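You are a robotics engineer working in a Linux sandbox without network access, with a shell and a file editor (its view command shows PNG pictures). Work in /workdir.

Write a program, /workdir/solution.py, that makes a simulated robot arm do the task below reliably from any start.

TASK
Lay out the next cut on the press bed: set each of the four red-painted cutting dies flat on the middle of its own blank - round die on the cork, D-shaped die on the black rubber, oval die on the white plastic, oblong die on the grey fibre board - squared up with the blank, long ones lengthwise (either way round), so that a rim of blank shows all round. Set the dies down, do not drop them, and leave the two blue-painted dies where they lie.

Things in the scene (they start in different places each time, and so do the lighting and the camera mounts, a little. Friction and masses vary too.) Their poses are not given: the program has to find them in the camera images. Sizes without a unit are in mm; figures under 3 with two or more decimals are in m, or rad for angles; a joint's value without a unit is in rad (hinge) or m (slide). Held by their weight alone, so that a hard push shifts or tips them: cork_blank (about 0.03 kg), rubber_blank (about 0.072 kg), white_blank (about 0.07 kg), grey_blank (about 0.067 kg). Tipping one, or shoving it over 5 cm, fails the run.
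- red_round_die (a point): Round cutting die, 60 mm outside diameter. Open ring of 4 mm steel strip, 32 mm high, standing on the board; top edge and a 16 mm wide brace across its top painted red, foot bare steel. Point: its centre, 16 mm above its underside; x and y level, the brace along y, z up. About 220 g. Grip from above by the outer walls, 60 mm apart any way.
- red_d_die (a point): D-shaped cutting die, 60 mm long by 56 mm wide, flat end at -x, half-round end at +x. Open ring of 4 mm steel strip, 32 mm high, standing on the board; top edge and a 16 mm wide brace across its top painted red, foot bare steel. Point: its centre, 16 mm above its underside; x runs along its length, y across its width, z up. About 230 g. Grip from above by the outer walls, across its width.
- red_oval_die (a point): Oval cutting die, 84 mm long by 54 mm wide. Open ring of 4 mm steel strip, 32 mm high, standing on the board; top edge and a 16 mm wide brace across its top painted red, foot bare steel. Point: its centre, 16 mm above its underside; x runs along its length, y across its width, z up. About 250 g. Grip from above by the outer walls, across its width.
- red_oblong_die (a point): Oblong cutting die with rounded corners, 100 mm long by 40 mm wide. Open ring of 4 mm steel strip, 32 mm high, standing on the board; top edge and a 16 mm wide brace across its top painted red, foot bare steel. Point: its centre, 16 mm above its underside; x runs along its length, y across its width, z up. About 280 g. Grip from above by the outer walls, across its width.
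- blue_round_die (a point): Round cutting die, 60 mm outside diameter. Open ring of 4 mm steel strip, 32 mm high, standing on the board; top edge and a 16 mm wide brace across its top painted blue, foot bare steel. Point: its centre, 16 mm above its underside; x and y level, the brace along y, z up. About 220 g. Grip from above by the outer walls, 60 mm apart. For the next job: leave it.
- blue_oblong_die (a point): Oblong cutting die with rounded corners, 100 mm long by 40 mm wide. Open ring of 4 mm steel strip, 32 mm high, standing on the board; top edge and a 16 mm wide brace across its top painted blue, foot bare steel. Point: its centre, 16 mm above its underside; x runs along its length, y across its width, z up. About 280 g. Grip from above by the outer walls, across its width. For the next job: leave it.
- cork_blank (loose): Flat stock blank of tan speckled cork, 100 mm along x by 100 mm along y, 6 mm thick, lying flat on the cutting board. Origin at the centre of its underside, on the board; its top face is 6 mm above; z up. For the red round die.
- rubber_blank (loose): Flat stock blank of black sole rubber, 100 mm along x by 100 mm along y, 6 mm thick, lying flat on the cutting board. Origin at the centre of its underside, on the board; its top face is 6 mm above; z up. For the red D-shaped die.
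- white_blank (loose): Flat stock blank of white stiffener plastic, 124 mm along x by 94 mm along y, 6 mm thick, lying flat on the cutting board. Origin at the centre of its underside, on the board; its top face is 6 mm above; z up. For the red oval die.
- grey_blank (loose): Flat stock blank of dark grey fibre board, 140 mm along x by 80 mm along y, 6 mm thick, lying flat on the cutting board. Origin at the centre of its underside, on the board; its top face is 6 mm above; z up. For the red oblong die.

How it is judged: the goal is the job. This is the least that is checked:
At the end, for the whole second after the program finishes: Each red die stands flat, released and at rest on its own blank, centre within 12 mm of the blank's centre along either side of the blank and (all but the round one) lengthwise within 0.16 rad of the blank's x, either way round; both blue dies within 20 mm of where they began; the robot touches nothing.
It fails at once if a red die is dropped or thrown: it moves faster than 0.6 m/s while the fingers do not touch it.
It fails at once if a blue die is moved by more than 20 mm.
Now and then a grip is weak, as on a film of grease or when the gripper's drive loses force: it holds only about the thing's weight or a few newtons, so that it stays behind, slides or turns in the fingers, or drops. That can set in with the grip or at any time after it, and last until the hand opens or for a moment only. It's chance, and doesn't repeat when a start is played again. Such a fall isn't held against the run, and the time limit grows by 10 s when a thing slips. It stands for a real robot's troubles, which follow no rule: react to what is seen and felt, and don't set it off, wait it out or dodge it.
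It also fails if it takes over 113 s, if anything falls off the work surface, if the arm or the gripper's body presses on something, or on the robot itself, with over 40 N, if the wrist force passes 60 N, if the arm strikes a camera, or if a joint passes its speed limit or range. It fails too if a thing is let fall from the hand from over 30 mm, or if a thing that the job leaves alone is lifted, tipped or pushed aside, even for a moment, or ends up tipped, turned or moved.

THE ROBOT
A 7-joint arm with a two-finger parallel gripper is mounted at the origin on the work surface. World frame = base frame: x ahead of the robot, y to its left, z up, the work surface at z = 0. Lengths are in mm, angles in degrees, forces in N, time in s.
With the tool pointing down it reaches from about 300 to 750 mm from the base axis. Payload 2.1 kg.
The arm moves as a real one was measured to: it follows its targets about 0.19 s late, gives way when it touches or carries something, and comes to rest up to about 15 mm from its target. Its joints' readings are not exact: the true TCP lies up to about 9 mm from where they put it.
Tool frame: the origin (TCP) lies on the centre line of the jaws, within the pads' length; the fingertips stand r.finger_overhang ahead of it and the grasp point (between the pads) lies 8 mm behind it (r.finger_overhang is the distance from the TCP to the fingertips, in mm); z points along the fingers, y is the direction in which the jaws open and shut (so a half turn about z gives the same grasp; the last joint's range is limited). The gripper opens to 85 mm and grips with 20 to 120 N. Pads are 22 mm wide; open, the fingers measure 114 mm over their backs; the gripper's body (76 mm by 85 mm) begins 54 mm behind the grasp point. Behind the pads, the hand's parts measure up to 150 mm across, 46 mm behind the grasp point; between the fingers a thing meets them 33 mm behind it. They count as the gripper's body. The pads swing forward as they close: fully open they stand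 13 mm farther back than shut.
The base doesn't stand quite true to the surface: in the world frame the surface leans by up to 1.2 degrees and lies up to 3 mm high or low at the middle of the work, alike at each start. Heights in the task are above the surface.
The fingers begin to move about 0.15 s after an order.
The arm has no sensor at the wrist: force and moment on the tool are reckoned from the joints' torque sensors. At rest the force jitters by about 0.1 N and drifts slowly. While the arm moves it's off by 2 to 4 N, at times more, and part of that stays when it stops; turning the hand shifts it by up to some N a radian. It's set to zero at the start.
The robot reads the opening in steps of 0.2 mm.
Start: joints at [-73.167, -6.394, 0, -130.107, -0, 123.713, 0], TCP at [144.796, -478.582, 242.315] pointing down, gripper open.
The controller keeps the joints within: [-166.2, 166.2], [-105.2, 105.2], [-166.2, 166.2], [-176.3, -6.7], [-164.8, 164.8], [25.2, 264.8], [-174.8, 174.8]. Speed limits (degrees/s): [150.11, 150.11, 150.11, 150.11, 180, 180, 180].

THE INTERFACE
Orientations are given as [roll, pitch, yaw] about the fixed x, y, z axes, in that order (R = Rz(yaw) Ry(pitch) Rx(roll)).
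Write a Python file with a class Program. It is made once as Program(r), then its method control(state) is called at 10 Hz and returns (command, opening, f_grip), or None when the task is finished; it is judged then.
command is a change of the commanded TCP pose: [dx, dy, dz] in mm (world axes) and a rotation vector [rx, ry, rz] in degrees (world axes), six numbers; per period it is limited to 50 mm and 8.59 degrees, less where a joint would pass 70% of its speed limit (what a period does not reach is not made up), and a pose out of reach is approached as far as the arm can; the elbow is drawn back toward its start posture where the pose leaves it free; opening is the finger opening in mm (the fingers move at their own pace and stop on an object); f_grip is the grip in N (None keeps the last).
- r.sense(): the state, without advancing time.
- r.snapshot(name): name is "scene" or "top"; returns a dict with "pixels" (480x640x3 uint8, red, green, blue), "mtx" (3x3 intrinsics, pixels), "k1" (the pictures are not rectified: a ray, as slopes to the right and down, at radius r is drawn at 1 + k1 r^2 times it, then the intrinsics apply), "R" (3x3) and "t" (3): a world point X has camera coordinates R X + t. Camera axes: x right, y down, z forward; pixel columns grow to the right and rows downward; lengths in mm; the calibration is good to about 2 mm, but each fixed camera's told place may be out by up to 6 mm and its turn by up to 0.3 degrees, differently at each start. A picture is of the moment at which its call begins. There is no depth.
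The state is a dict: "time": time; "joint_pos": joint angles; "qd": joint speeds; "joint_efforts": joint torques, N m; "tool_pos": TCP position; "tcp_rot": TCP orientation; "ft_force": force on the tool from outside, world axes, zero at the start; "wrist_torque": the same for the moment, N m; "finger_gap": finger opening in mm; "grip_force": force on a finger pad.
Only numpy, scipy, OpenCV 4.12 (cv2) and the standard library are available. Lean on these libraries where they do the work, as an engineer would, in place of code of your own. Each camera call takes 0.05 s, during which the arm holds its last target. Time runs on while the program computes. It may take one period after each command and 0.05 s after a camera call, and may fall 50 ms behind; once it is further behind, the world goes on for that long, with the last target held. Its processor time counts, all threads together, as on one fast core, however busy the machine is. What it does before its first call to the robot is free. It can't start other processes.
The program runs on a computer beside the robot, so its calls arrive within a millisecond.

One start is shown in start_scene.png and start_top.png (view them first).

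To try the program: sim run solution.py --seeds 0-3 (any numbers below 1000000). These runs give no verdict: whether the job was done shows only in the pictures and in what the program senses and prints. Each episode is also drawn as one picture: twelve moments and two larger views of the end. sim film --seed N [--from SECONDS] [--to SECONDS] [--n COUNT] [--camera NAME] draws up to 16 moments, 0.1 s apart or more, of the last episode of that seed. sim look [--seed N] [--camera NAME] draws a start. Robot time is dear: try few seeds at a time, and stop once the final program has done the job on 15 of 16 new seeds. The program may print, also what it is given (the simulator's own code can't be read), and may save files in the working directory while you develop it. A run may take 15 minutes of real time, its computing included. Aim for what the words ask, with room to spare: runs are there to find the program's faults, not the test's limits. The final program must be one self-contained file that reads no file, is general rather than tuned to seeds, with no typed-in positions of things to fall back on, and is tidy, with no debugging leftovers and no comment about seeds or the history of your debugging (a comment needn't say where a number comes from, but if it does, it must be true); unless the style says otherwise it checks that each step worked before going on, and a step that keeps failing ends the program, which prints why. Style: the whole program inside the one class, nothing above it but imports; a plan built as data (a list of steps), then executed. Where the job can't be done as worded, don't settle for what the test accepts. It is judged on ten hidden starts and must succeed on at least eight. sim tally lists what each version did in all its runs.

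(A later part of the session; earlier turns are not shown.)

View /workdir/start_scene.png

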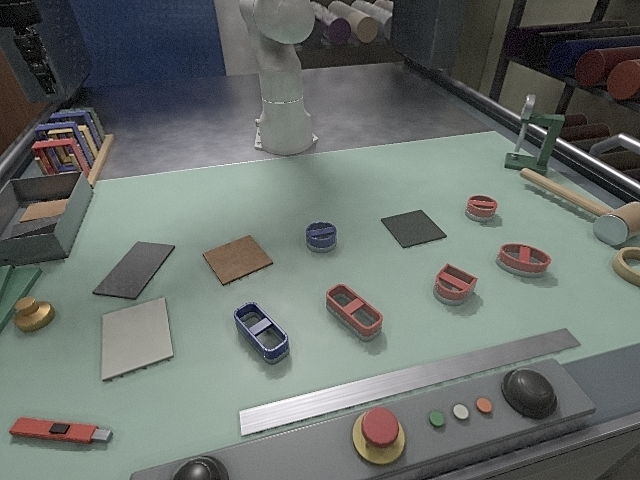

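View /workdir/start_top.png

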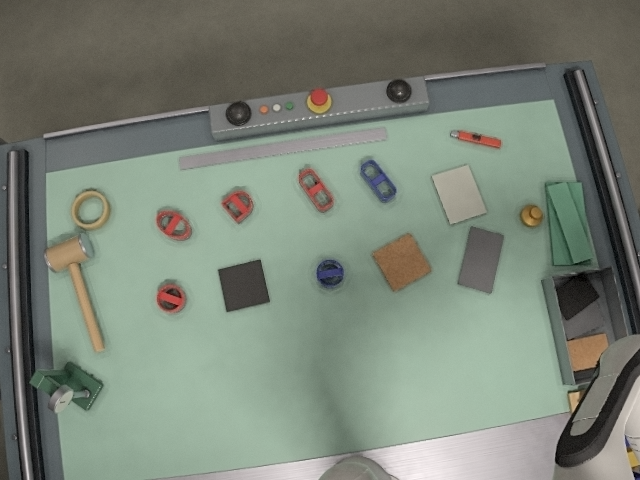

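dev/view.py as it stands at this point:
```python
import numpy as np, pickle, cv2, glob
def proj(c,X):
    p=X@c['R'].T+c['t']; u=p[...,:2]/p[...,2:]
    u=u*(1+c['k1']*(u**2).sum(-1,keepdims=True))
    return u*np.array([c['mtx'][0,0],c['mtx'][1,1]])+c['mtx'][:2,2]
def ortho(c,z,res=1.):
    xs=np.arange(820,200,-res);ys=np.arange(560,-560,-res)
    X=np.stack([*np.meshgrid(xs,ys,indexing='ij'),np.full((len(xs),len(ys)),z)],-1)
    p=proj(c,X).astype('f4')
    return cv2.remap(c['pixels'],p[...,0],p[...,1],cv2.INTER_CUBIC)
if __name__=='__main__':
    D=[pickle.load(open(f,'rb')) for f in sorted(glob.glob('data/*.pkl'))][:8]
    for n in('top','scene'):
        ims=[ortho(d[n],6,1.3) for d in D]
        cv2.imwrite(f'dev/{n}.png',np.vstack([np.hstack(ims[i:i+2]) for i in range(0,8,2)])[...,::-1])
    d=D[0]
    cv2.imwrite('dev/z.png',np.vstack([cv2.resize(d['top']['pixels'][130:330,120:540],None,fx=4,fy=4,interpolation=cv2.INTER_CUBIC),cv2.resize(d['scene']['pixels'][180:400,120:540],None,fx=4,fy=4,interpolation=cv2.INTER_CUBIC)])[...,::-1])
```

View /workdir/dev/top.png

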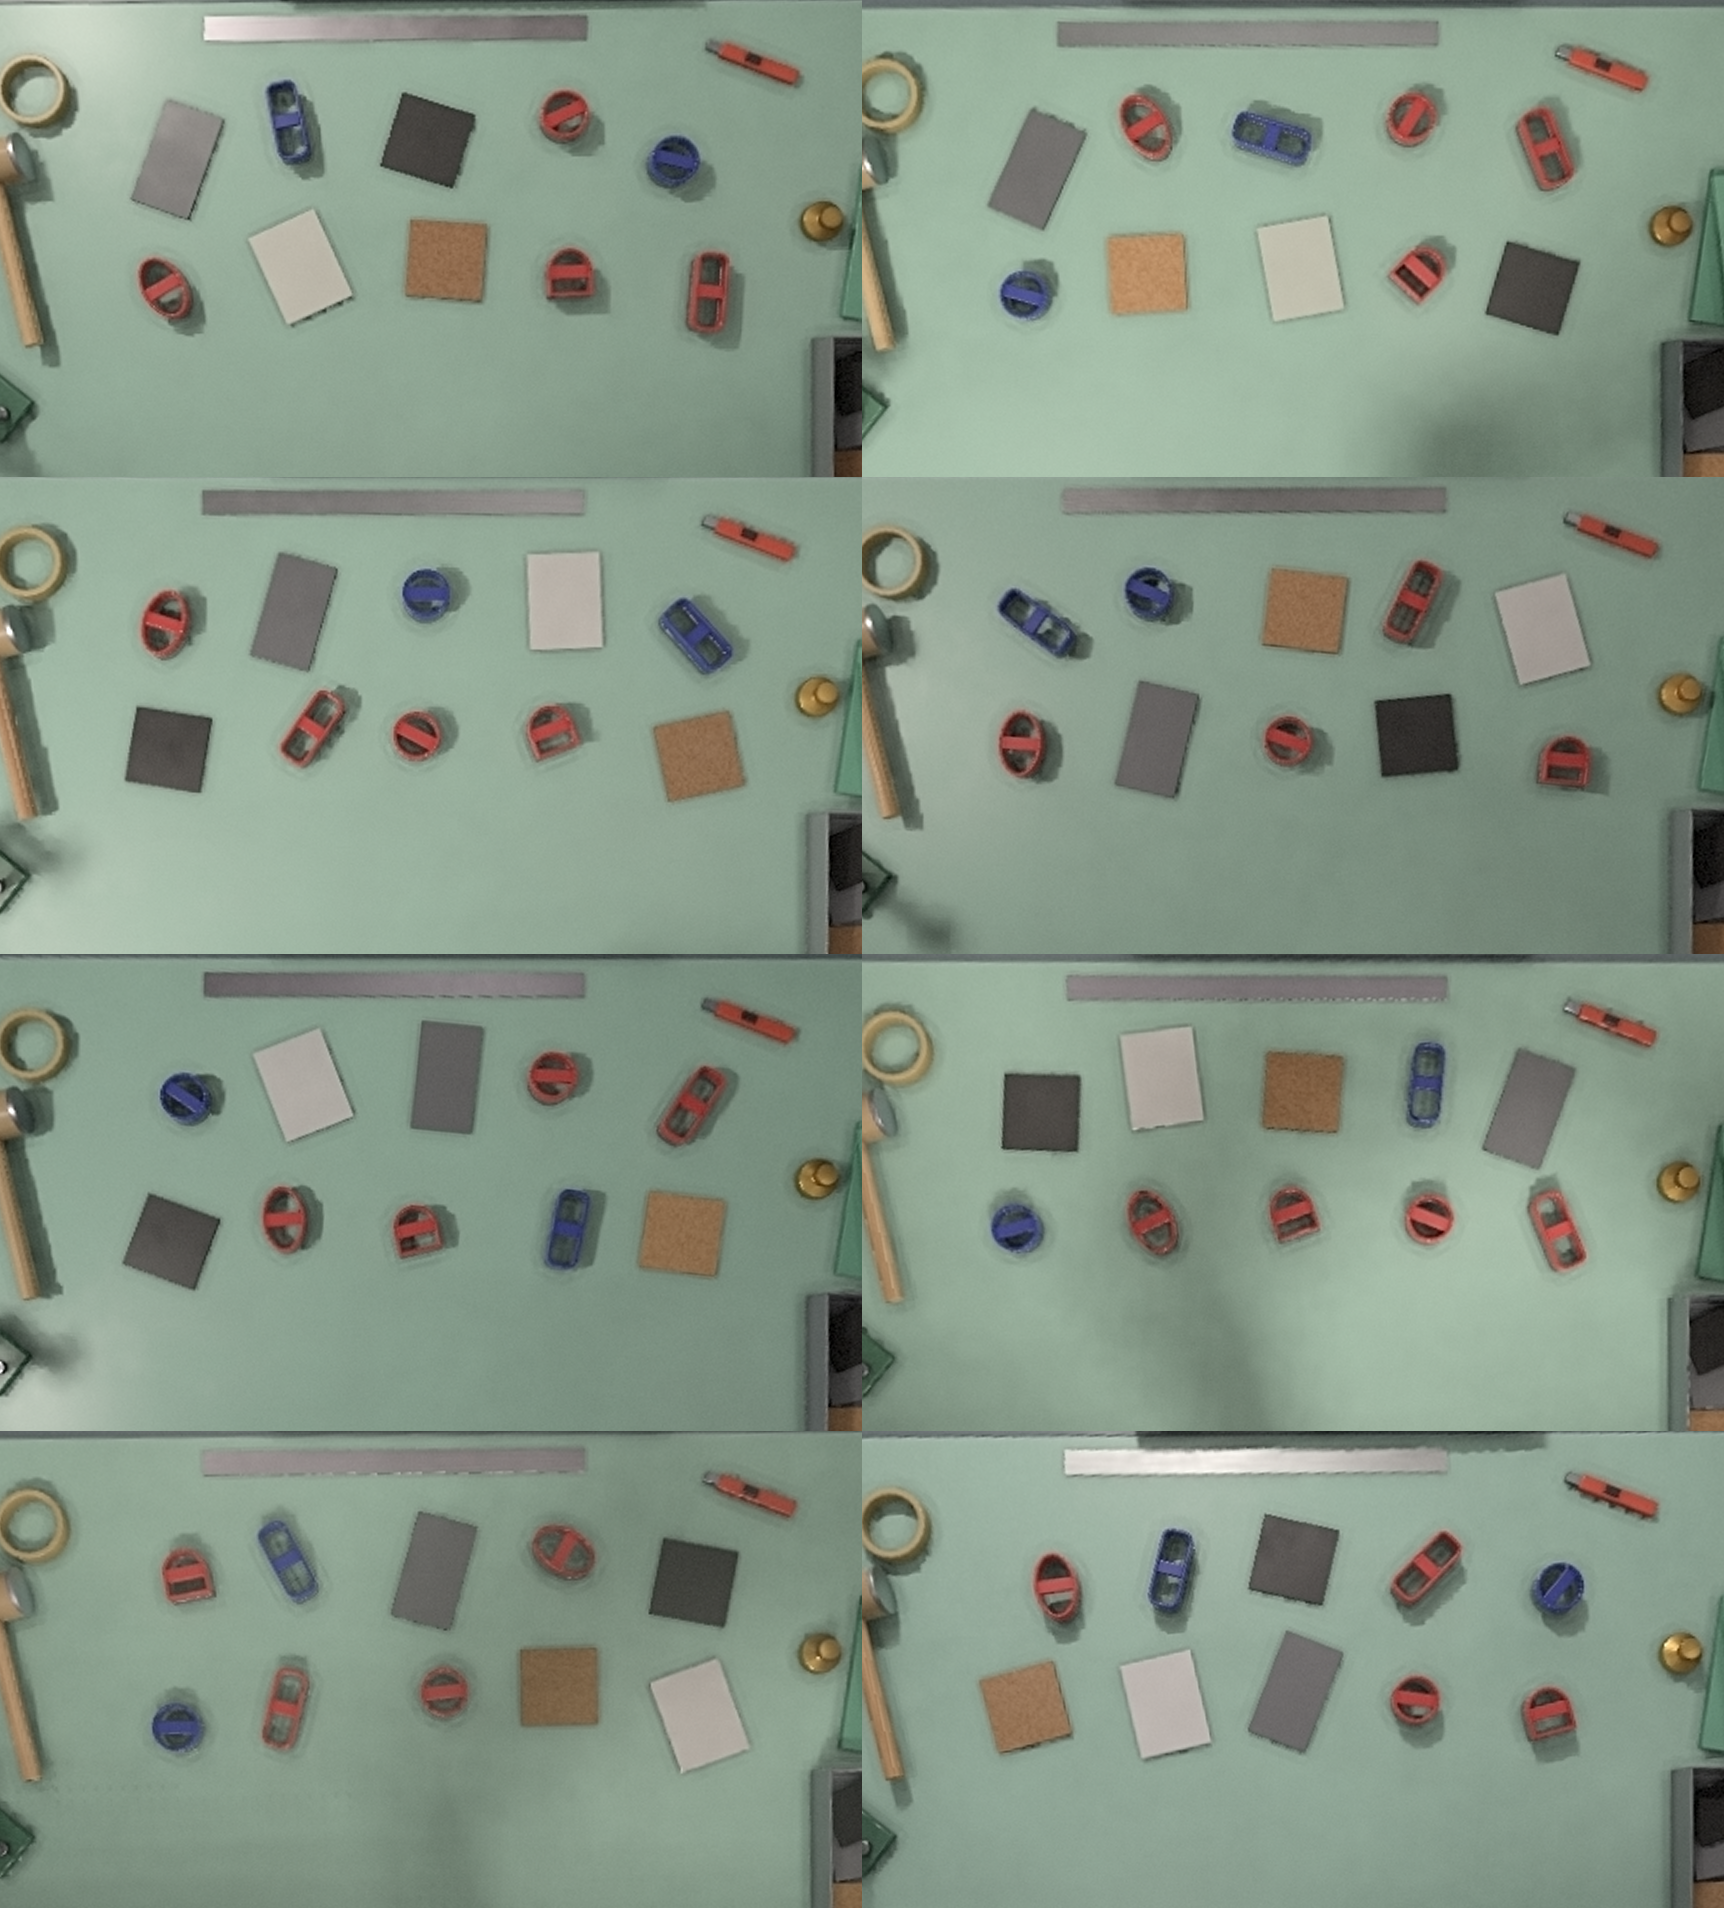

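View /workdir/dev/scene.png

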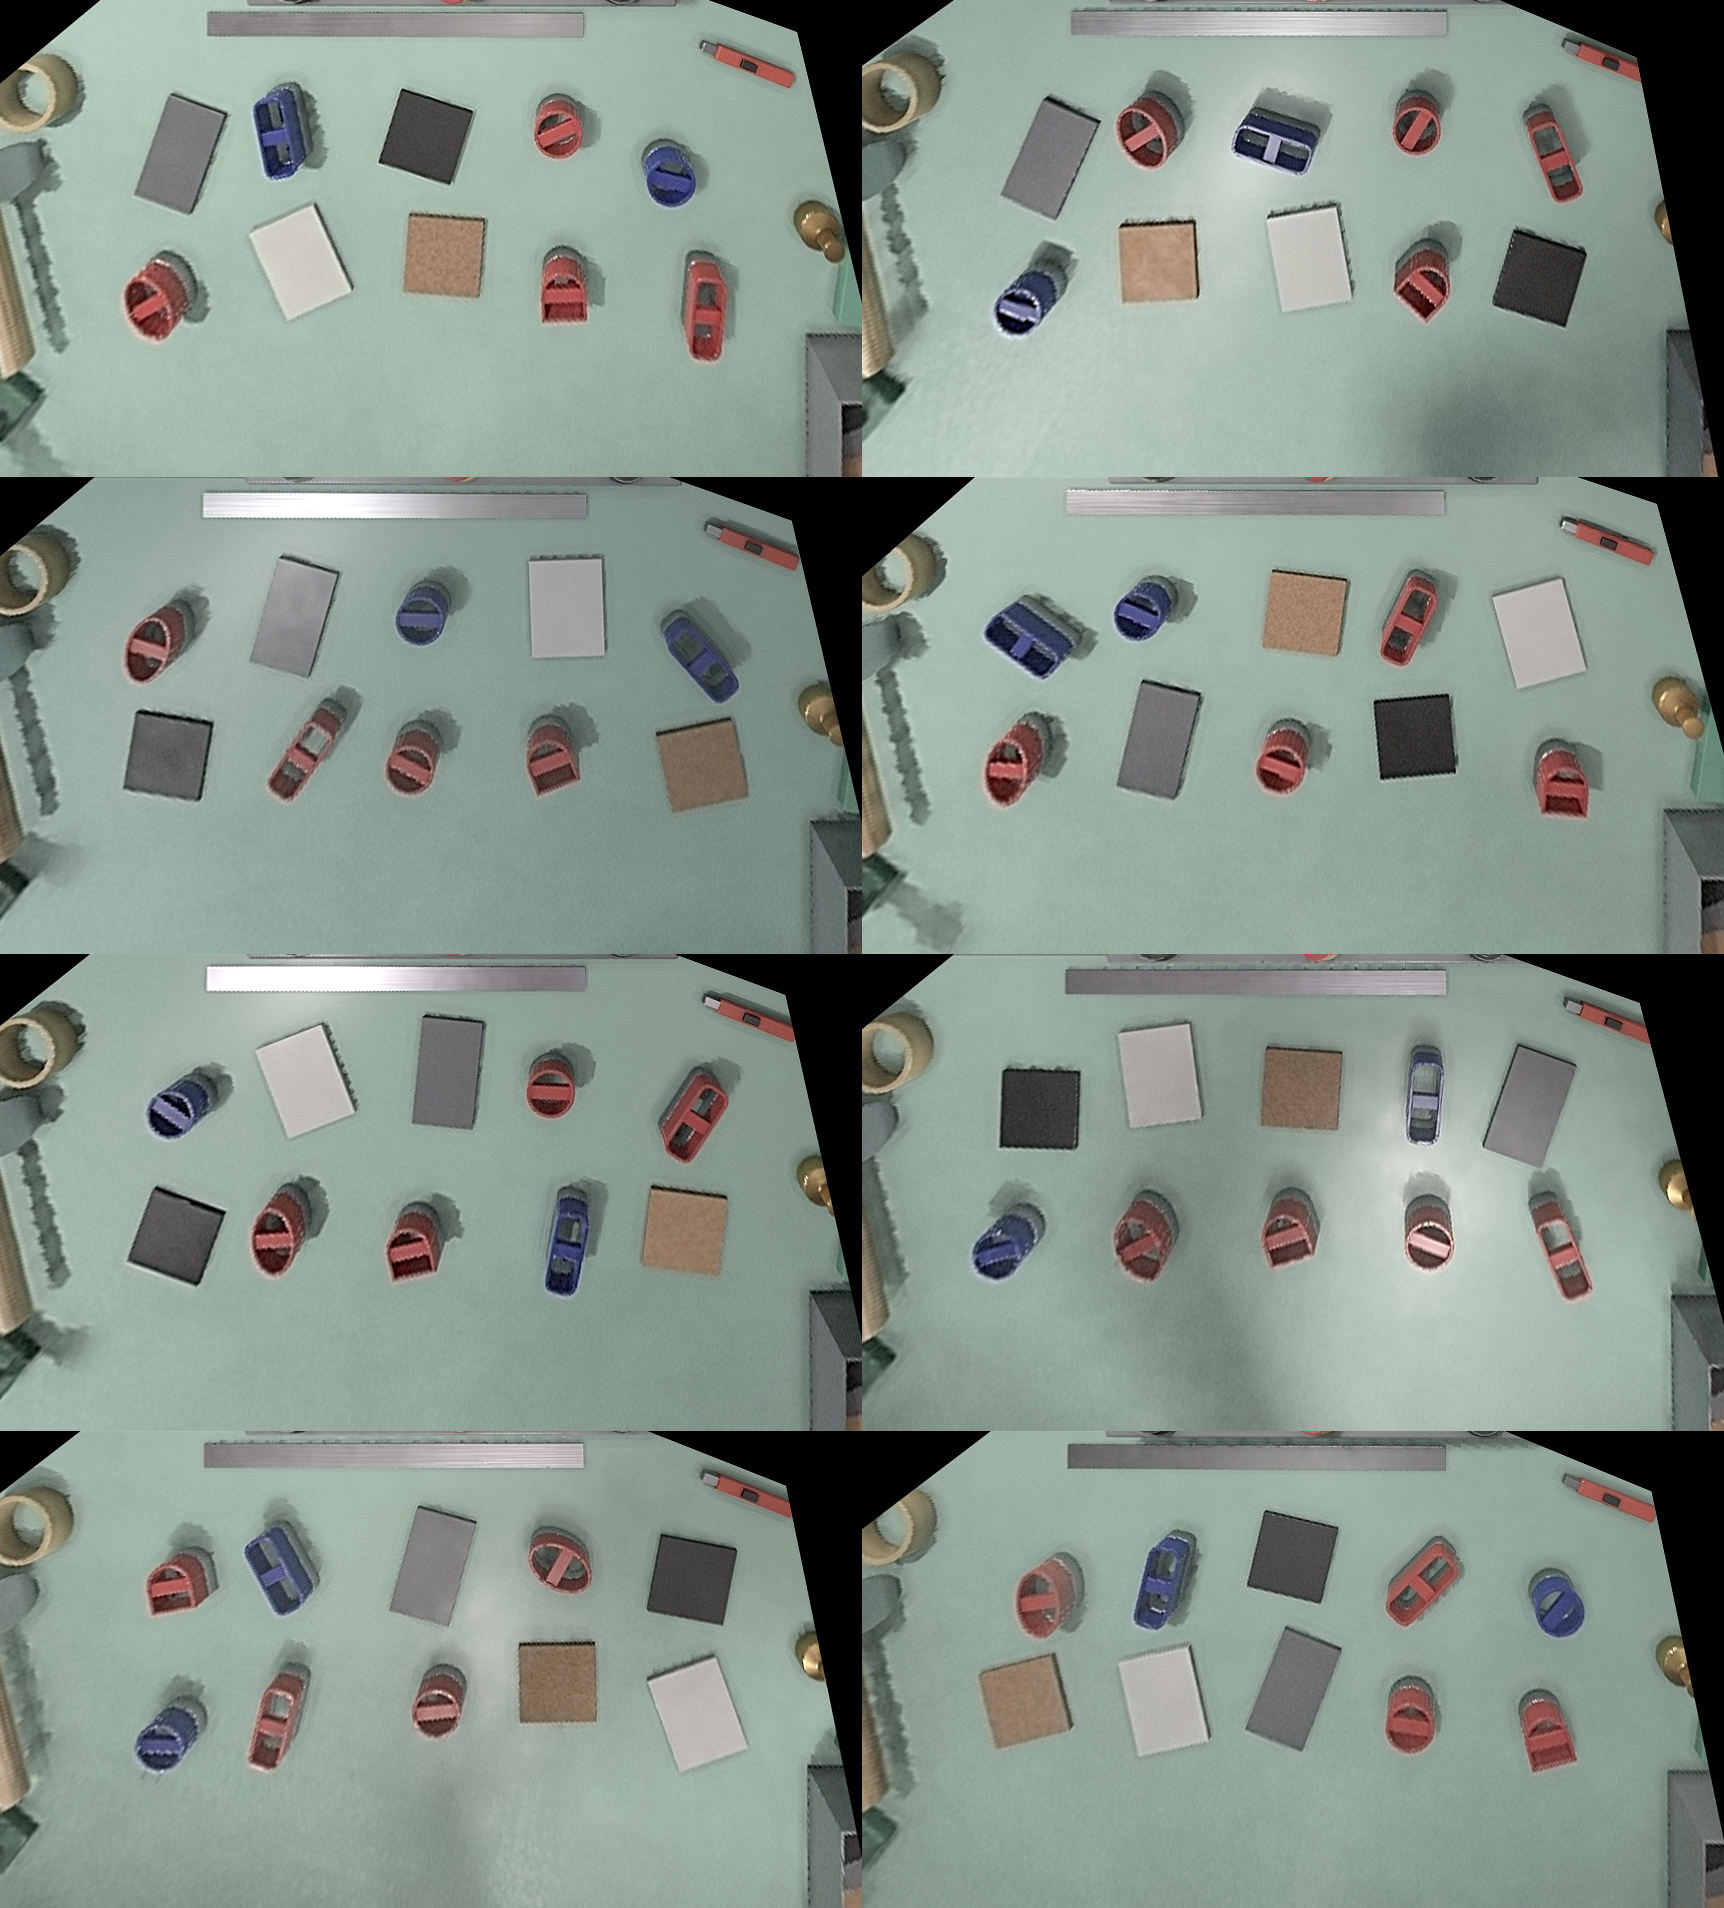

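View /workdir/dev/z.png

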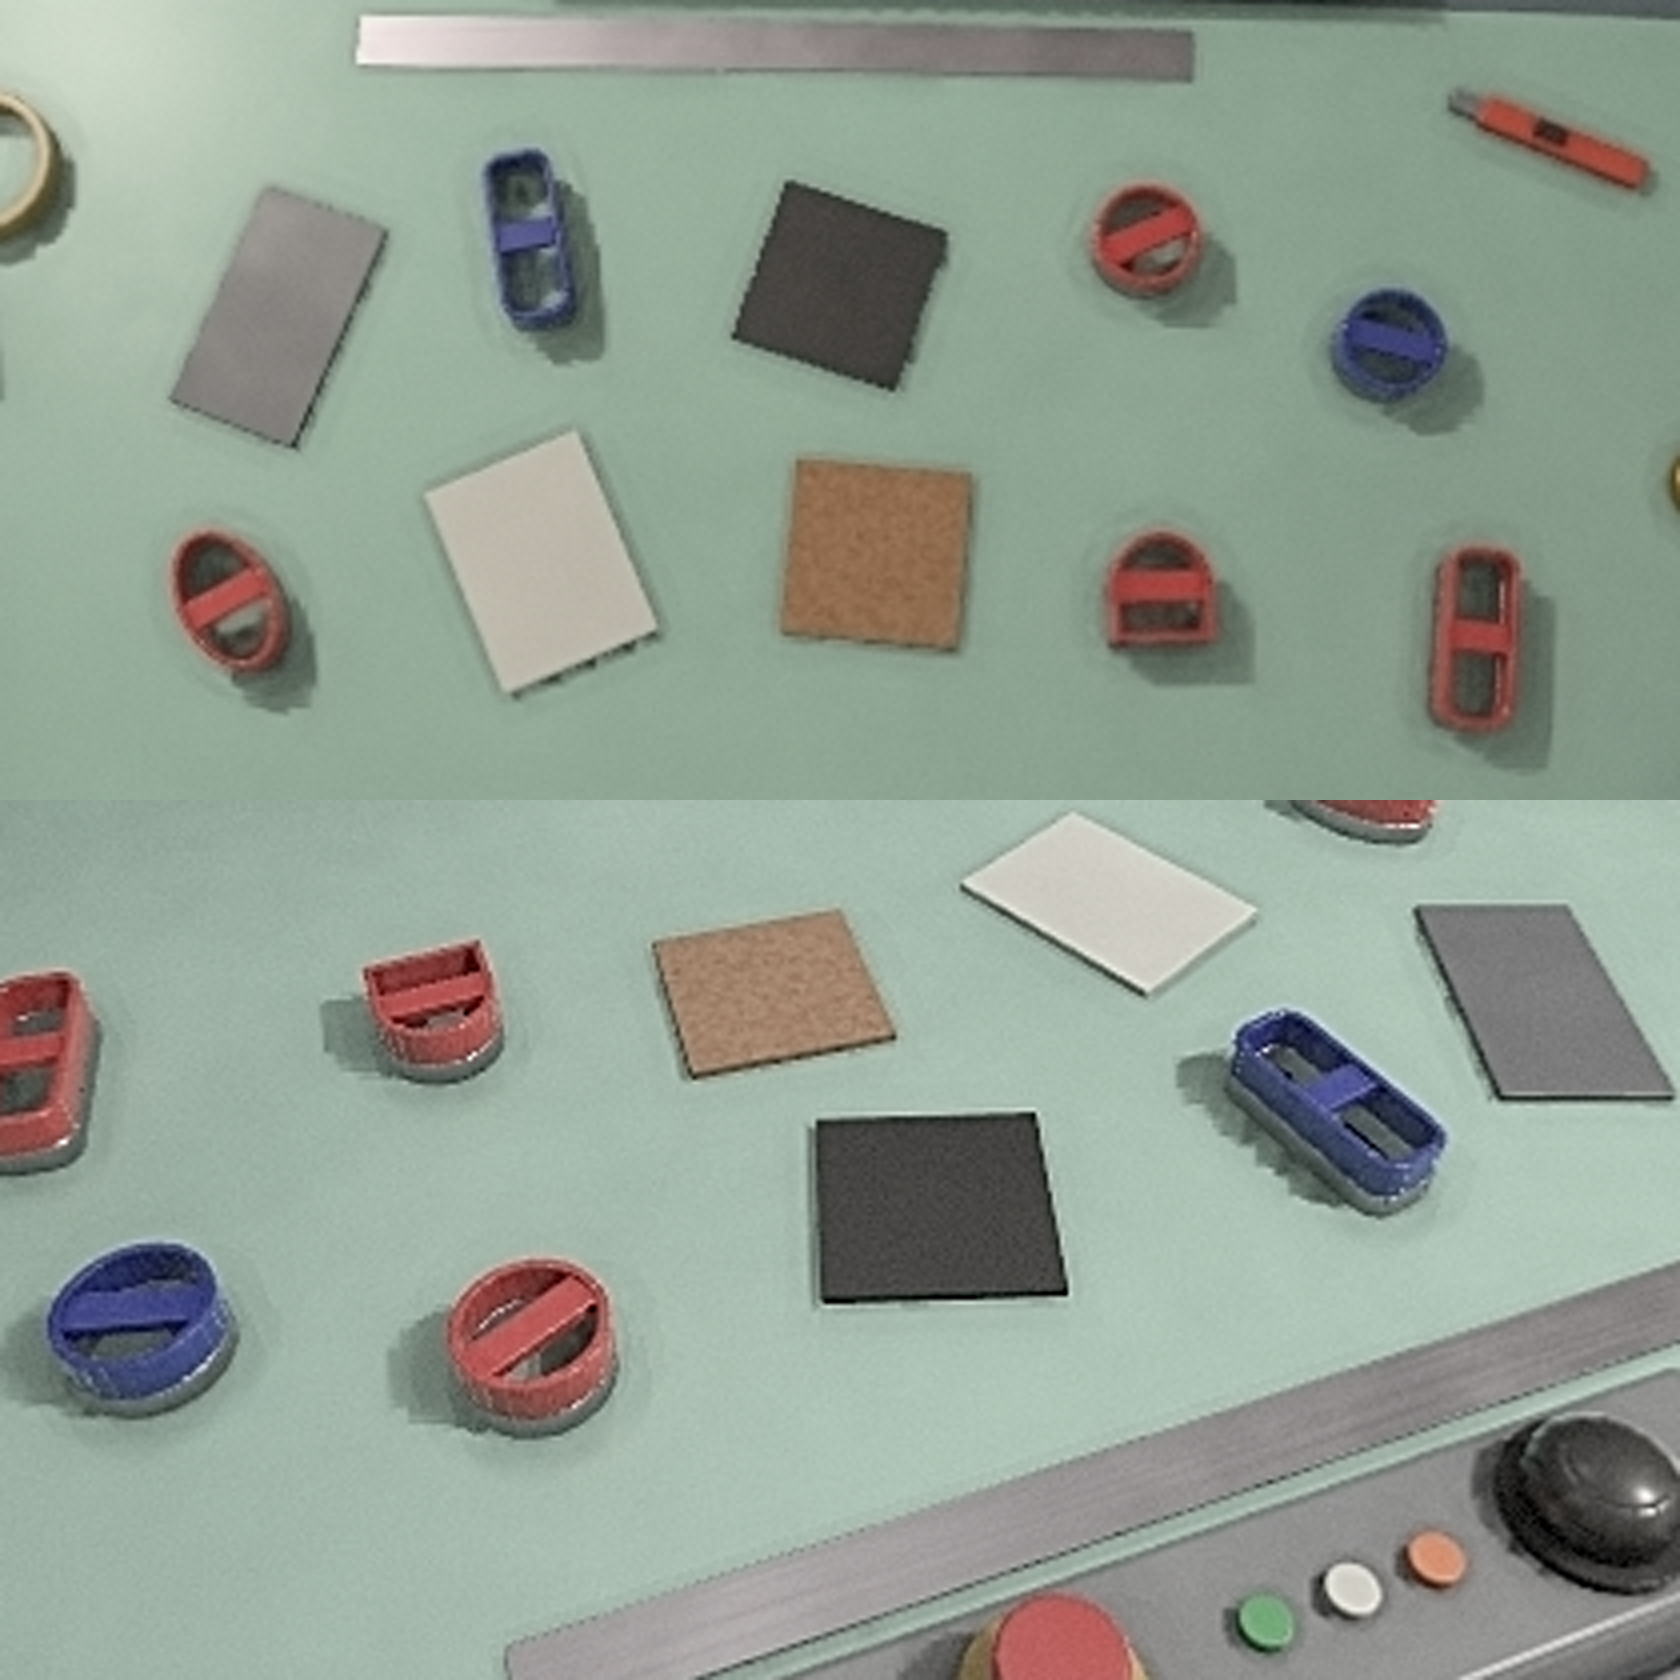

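```bash
cd /workdir; cat > dev/probe2.py <<'E'
import numpy as np, pickle
from scipy.spatial.transform import Rotation as Ro
class Program:
    def __init__(s,r):
        s.r=r; s.st=r.sense(); s.p=s.st['tool_pos'].copy(); s.R=Ro.from_euler('xyz',s.st['tcp_rot'],degrees=True)
        s.log=[]; s.pics=[]; s.g=s.run(); s.o=85
    def mv(s,p,yaw,T,hold):
        p0=s.p.copy(); p=np.array(p,float); rv=(Ro.from_euler('xyz',[180,0,yaw],degrees=True)*s.R.inv()).as_rotvec(degrees=True)
        n=int(T*10); u=np.linspace(0,1,n+1); u=u*u*(3-2*u)
        for d in np.diff(u):
            s.p=s.p+(p-p0)*d; s.R=Ro.from_rotvec(rv*d,degrees=True)*s.R
            yield np.r_[(p-p0)*d,rv*d]
        for i in range(int(hold*10)): yield np.zeros(6)
        st=s.st
        print(round(st['time'],1),p,yaw,'err',(st['tool_pos']-s.p).round(1),(Ro.from_euler('xyz',st['tcp_rot'],degrees=True)*s.R.inv()).as_rotvec(degrees=True).round(2),'F',st['ft_force'].round(1),st['joint_pos'].round())
    def pic(s): s.pics.append({**{n:s.r.snapshot(n) for n in('top','scene')},'state':s.st})
    def run(s):
        s.pic()
        yield from s.mv([450,-330,150],0,1.6,1)
        yield from s.mv([450,-330,80],0,.8,1); s.pic()
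        for i in range(4): yield from s.mv(s.p+[2,0,0],0,.1,.6)
        for i in range(4): yield from s.mv(s.p+[0,2,0],0,.1,.6)
        for i in range(4): yield from s.mv(s.p+[-2,-2,0],0,.1,.6)
        yield from s.mv([650,0,80],30,1.6,1); s.pic()
        yield from s.mv([620,330,80],-30,1.4,1); s.pic()
        yield from s.mv([450,330,80],0,1.,1); s.pic()
        yield from s.mv([330,0,80],0,1.4,1); s.pic()
        s.o=0
        yield from s.mv([330,0,35],0,.8,1); s.pic()
        f0=s.st['ft_force'][2]
        for i in range(50):
            s.p[2]-=1.5; yield np.array([0,0,-1.5,0,0,0])
            print(s.p[2].round(1),s.st['tool_pos'].round(1),s.st['ft_force'].round(1))
            if s.st['ft_force'][2]-f0>10:break
        yield from s.mv([330,0,100],0,.8,.5)
        pickle.dump((s.log,s.pics),open('/workdir/dev/p2.pkl','wb'))
    def control(s,st):
        s.st=st; s.log.append((st,s.p.copy()))
        c=next(s.g,None)
        return None if c is None else (c,s.o,40)
E
sim run dev/probe2.py --seeds 0; cat > dev/v2.py <<'E'
import pickle,cv2,numpy as np
from view import proj
log,P=pickle.load(open('dev/p2.pkl','rb'))
rows=[]
for d in P[1:]:
    row=[]
    for n in('top','scene'):
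        im=d[n]['pixels'].copy(); cv2.circle(im,tuple(proj(d[n],d['state']['tool_pos']).round().astype(int)),2,(255,255,0),-1); row.append(im)
    rows.append(np.hstack(row))
cv2.imwrite('dev/z.png',np.vstack(rows[:4])[...,::-1])
for st,p in log[:50]: print(round(st['time'],2),p.round(1),(st['tool_pos']-p).round(1),st['ft_force'].round(1))
print([(round(st['time'],2),st['finger_gap']) for st,p in log if 1<st['finger_gap']<84])
E
python3 dev/v2.py
```

View /workdir/dev/z.png

```text
seed 0: ran (29.4 s)
  peaks (forces smoothed over 0.04 s; joint_speed as a share of its limit): {'wrist_N': 13.85, 'joint_speed': 0.5}
  printed:
    2.7 [ 450. -330.  150.] 0 err [-4.1  4.3 -1.5] [ 0.54  0.33 -0.77] F [-5.3 -1.2 -1.5] [ -47.   10.   11. -125.   -2.  134.  -34.]
    4.5 [ 450. -330.   80.] 0 err [-1.8  2.8 -2.8] [ 0.75  0.48 -0.73] F [-5.1 -1.7 -0.5] [ -42.   18.    6. -126.   -2.  143.  -34.]
    5.3 [ 452. -330.   80.] 0 err [-3.6  2.9 -3.1] [ 0.47  0.66 -0.54] F [-5.7 -2.1 -0.5] [ -41.   18.    4. -126.   -2.  143.  -34.]
    6.0 [ 454. -330.   80.] 0 err [-4.4  2.5 -2.3] [ 0.19  0.7  -0.39] F [-5.2 -2.1 -0.8] [ -40.   18.    4. -125.   -2.  143.  -34.]
    6.7 [ 456. -330.   80.] 0 err [-4.8  2.4 -1.4] [ 0.04  0.64 -0.37] F [-5.1 -1.5 -0.8] [ -39.   18.    3. -125.   -2.  143.  -34.]
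    7.4 [ 458. -330.   80.] 0 err [-5.   2.5 -0.4] [-0.05  0.53 -0.39] F [-5.8 -1.7 -0.8] [ -38.   18.    3. -125.   -2.  143.  -34.]
    8.1 [ 458. -328.   80.] 0 err [-4.1  1.8 -0.5] [-0.04  0.53 -0.35] F [-4.5 -1.2 -0.7] [ -38.   18.    2. -125.   -2.  143.  -34.]
    8.8 [ 458. -326.   80.] 0 err [-3.2  1.1 -0.5] [-0.03  0.53 -0.29] F [-5.1 -1.9 -0.2] [ -37.   18.    2. -125.   -2.  143.  -34.]
    9.5 [ 458. -324.   80.] 0 err [-2.2  0.4 -0.5] [-0.02  0.52 -0.22] F [-5.7 -2.6 -0.3] [ -37.   18.    2. -125.   -1.  143.  -34.]
    10.2 [ 458. -322.   80.] 0 err [-1.3 -0.2 -0.5] [-0.01  0.52 -0.13] F [-5.4 -3.3  0.6] [ -37.   18.    2. -125.   -1.  143.  -34.]
    10.9 [ 456. -324.   80.] 0 err [-0.9 -0.4 -0.5] [-0.06  0.55 -0.39] F [-5.  -1.7  0.4] [ -37.   18.    1. -125.   -1.  143.  -34.]
    11.6 [ 454. -326.   80.] 0 err [-0.4 -0.5 -0.6] [-0.07  0.57 -0.39] F [-6.  -1.8 -0.9] [ -37.   18.    1. -125.   -1.  143.  -34.]
    12.3 [ 452. -328.   80.] 0 err [ 0.2 -0.5 -0.6] [-0.09  0.59 -0.37] F [-4.6 -1.7 -1.3] [ -37.   18.    1. -125.   -1.  143.  -35.]
    13.0 [ 450. -330.   80.] 0 err [ 0.6 -0.2 -0.8] [-0.1   0.63 -0.35] F [-4.  -1.1 -0.6] [ -37.   18.    1. -125.   -1.  143.  -35.]
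    15.6 [650.   0.  80.] 30 err [-1.5 -0.9 -2. ] [ 0.   -0.95 -0.07] F [-6.2 -4.7 -0.4] [  -7.   30.    8. -106.   -6.  137.  -26.]
    18.1 [620. 330.  80.] -30 err [-1.1 -3.5 -1.5] [-0.2  -0.94  0.84] F [-4.8 -0.6 -1.7] [ 29.  38.  -1. -92.  -0. 131.  57.]
    20.2 [450. 330.  80.] 0 err [ 1.   0.5 -4.8] [-0.38  0.97 -0.84] F [-4.4 -0.4  0.5] [  31.   19.    5. -124.   -2.  142.   38.]
    22.7 [330.   0.  80.] 0 err [-0.1  0.2 -2.3] [-0.04  1.18 -0.97] F [-5.2 -1.4 -0.2] [  11.  -14.  -13. -168.   -7.  153.    6.]
    24.6 [330.   0.  35.] 0 err [-5.1 -1.4 -0.3] [-0.43  0.66 -0.35] F [-4.5 -2.2 -0.8] [  12.   -4.  -14. -169.   -5.  164.    4.]
    33.5 [324.9  -1.4  34.7] [-4.6 -2.1 -0.8]
    32.0 [325.1  -1.3  34.8] [-5.  -2.4 -0.7]
    30.5 [325.5  -1.1  34.7] [-4.6 -2.5 -0.7]
    29.0 [325.6  -0.9  34. ] [-5.1 -2.2 -0.8]
    27.5 [325.6  -0.8  32.7] [-5.4 -1.9 -1. ]
    26.0 [325.4  -0.7  31.1] [-5.6 -1.8 -0.2]
    24.5 [325.1  -0.6  29.4] [-4.4 -2.3  0.1]
    23.0 [324.8  -0.5  27.8] [-5.2 -1.9  0.8]
    21.5 [324.6  -0.5  26.2] [-4.8 -2.3  0.6]
    20.0 [324.4  -0.5  24.7] [-5.2 -2.4  1.3]
    18.5 [324.3  -0.5  23.3] [-5.4 -2.   1.3]
    17.0 [324.4  -0.5  21.8] [-5.4 -2.   0.6]
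    15.5 [324.4  -0.7  20.4] [-5.1 -2.   1.9]
    14.0 [324.4  -0.8  18.9] [-4.9 -2.   1.6]
    12.5 [324.4  -1.   17.5] [-5.4 -2.7  0.5]
    11.0 [324.5  -1.3  16. ] [-5.4 -2.2 -0.6]
    9.5 [324.5  -1.7  14.6] [-6.2 -2.4 -0.1]
    8.0 [324.5  -2.2  13.1] [-6.2 -2.4  0.5]
    6.5 [324.5  -2.7  11.7] [-6.  -2.8 -0.1]
    5.0 [324.6  -3.1  10.2] [-6.  -2.2 -0.2]
    3.5 [324.7  -3.1   9.7] [-9.9 -2.5  9.5]
    28.1 [330.   0. 100.] 0 err [ 4.   2.8 -1.5] [ 0.64 -0.48  0.34] F [-5.1 -1.9  0.1] [  13.  -18.  -15. -168.   -8.  150.    5.]
seed 0 drawn, picture: /workdir/pics/film_9_0.png
1 run
0.0 [ 144.7 -478.3  241.2] [0. 0. 0.] [0. 0. 0.]
0.2 [ 148.1 -476.6  240.1] [-3.4 -1.7  1. ] [-0.1 -0.1 -0.1]
0.3 [ 157.8 -471.9  237.2] [-12.8  -6.2   3.8] [-1.  -1.   0.4]
0.4 [ 172.9 -464.6  232.8] [-24.6 -11.5   7.2] [-1.6 -1.   0.7]
0.5 [ 192.4 -455.1  226.9] [-35.  -15.7  10.5] [-1.9 -1.  -0.3]
0.6 [ 215.5 -443.9  220. ] [-42.5 -19.2  13.4] [-2.1 -1.  -0. ]
0.7 [ 241.3 -431.4  212.3] [-47.4 -21.8  15.5] [-2.6 -0.3 -0.4]
0.8 [ 268.9 -418.   204.1] [-50.4 -23.3  16.8] [-2.4 -0.1 -0.4]
0.9 [ 297.4 -404.1  195.6] [-52.2 -23.8  17.6] [-2.5  0.2 -0.5]
1.0 [ 325.8 -390.3  187.1] [-52.8 -23.3  18. ] [-3.7 -0.2 -0.5]
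1.1 [ 353.4 -376.9  178.8] [-52.5 -21.3  17.3] [-3.3 -0.3 -0.5]
1.2 [ 379.2 -364.4  171.1] [-51.5 -17.4  15.6] [-3.3 -0.1 -0.9]
1.3 [ 402.3 -353.2  164.2] [-48.4 -13.1  14.1] [-4.9 -0.4 -0.2]
1.4 [ 421.8 -343.7  158.4] [-43.6  -9.1  12.7] [-4.6  0.4 -0.6]
1.5 [ 436.9 -336.4  153.9] [-37.   -5.4  10.8] [-4.7  0.1 -0.4]
1.6 [ 446.6 -331.7  151. ] [-28.5  -1.3   8. ] [-4.3 -0.4 -1.1]
1.7 [ 450. -330.  150.] [-18.    3.4   4.1] [-5.6 -1.9 -0.4]
1.8 [ 450. -330.  150.] [-8.9  7.   0.6] [-4.6 -2.3 -0.6]
1.9 [ 450. -330.  150.] [-4.4  8.3 -1.3] [-4.7 -1.9 -0.8]
2.0 [ 450. -330.  150.] [-3.1  7.7 -1.7] [-4.9 -1.  -1.2]
2.1 [ 450. -330.  150.] [-3.4  6.2 -1.3] [-5.6 -1.3 -1.5]
2.2 [ 450. -330.  150.] [-3.8  5.1 -1.1] [-5.3 -0.8 -1.5]
2.3 [ 450. -330.  150.] [-4.   4.6 -1.2] [-6.  -0.6 -1.3]
2.4 [ 450. -330.  150.] [-4.   4.5 -1.3] [-5.8 -0.8 -1.7]
2.5 [ 450. -330.  150.] [-4.   4.6 -1.4] [-5.7 -1.  -1.7]
2.6 [ 450. -330.  150.] [-4.   4.5 -1.4] [-5.4 -1.1 -1.4]
2.7 [ 450. -330.  150.] [-4.1  4.3 -1.5] [-5.3 -1.2 -1.5]
2.8 [ 450. -330.  147.] [-4.2  4.1  1.4] [-5.3 -1.3 -1.2]
2.9 [ 450.  -330.   139.1] [-4.4  4.   9.1] [-5.1 -1.4 -0.9]
3.0 [ 450.  -330.   127.9] [-4.   3.6 18.5] [-5.  -1.3 -0.2]
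3.1 [ 450. -330.  115.] [-2.8  3.  25.9] [-4.6 -1.7  0.5]
3.2 [ 450.  -330.   102.1] [-1.9  2.8 28.6] [-5.6 -2.1  0.6]
3.3 [ 450.  -330.    90.9] [-1.5  3.  26.4] [-5.8 -1.8 -0.6]
3.4 [ 450. -330.   83.] [-1.5  3.5 20.3] [-6.2 -1.6  0.2]
3.5 [ 450. -330.   80.] [-1.5  3.8 10.9] [-5.8 -1.1 -0.3]
3.6 [ 450. -330.   80.] [-1.5  4.   2.2] [-5.5 -2.3 -1.4]
3.7 [ 450. -330.   80.] [-1.6  4.  -2. ] [-5.3 -1.8 -1. ]
3.8 [ 450. -330.   80.] [-1.5  3.8 -2.6] [-5.3 -2.1 -0.2]
3.9 [ 450. -330.   80.] [-1.3  3.7 -2.5] [-5.3 -2.1 -0.5]
4.0 [ 450. -330.   80.] [-1.3  3.6 -2.6] [-5.7 -1.8 -0.2]
4.1 [ 450. -330.   80.] [-1.4  3.4 -2.6] [-5.6 -1.6 -0.3]
4.2 [ 450. -330.   80.] [-1.5  3.3 -2.7] [-5.4 -1.3 -0.2]
4.3 [ 450. -330.   80.] [-1.6  3.1 -2.8] [-4.9 -1.5 -0.5]
4.4 [ 450. -330.   80.] [-1.7  3.  -2.8] [-5.4 -1.7 -0.9]
4.5 [ 450. -330.   80.] [-1.8  2.8 -2.8] [-5.1 -1.7 -0.5]
4.7 [ 452. -330.   80.] [-3.9  2.6 -2.9] [-5.5 -1.7 -0.4]
4.8 [ 452. -330.   80.] [-3.8  2.8 -2.9] [-5.6 -1.8 -0.6]
4.9 [ 452. -330.   80.] [-3.6  3.1 -2.9] [-5.6 -1.8 -0.7]
5.0 [ 452. -330.   80.] [-3.4  3.2 -3. ] [-5.8 -1.9 -0.9]
5.1 [ 452. -330.   80.] [-3.4  3.2 -3. ] [-5.8 -2.  -0.7]
[(23.0, 79.488), (23.1, 65.826), (23.2, 51.129), (23.3, 35.604), (23.4, 19.665), (23.5, 4.14)]
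```

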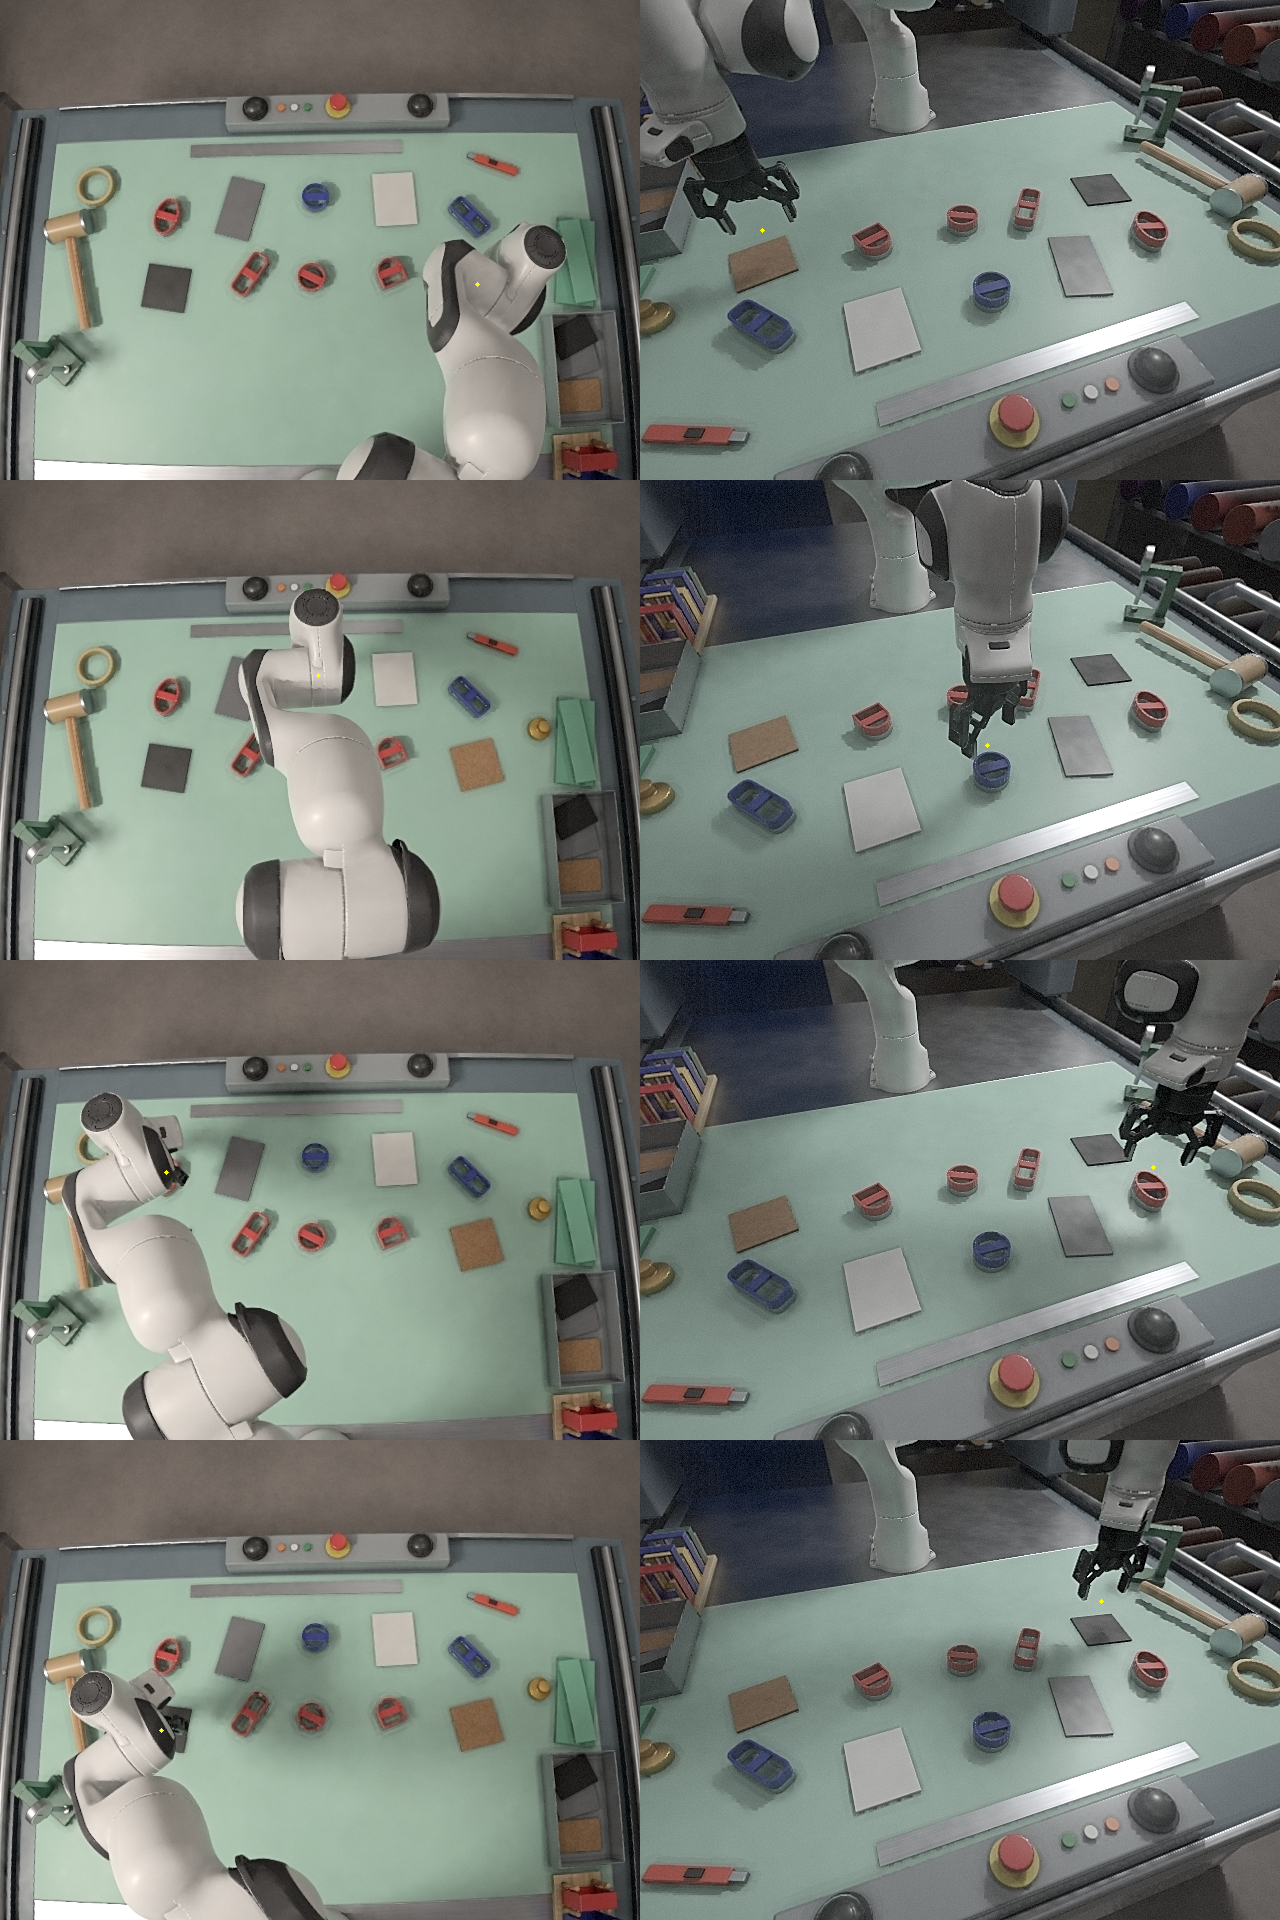

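```bash
cd /workdir; cat > dev/feat.py <<'E'
import numpy as np, pickle, cv2, glob
D=[pickle.load(open(f,'rb')) for f in sorted(glob.glob('data/*.pkl'))]
rows=[]
for i,n in [(0,'top'),(6,'top'),(5,'scene'),(1,'scene'),(2,'scene')]:
    im=D[i][n]['pixels'].astype('f4'); im=cv2.GaussianBlur(im,(0,0),.7); R,G,B=cv2.split(im)
    red=np.minimum(R-G,R-2*G+B)/(R+40)
    green=(G-(R+B)/2)/(G+20)
    sl=np.s_[130:400,60:600]
    f=lambda a,lo,hi:cv2.applyColorMap(np.clip((a[sl]-lo)/(hi-lo)*255,0,255).astype('u1'),cv2.COLORMAP_JET)
    rows.append(np.hstack([D[i][n]['pixels'][sl][...,::-1],f(red,-.3,.5),f(green,-.1,.2)]))
cv2.imwrite('dev/z.png',np.vstack(rows))
E
python3 dev/feat.py
```

View /workdir/dev/z.png

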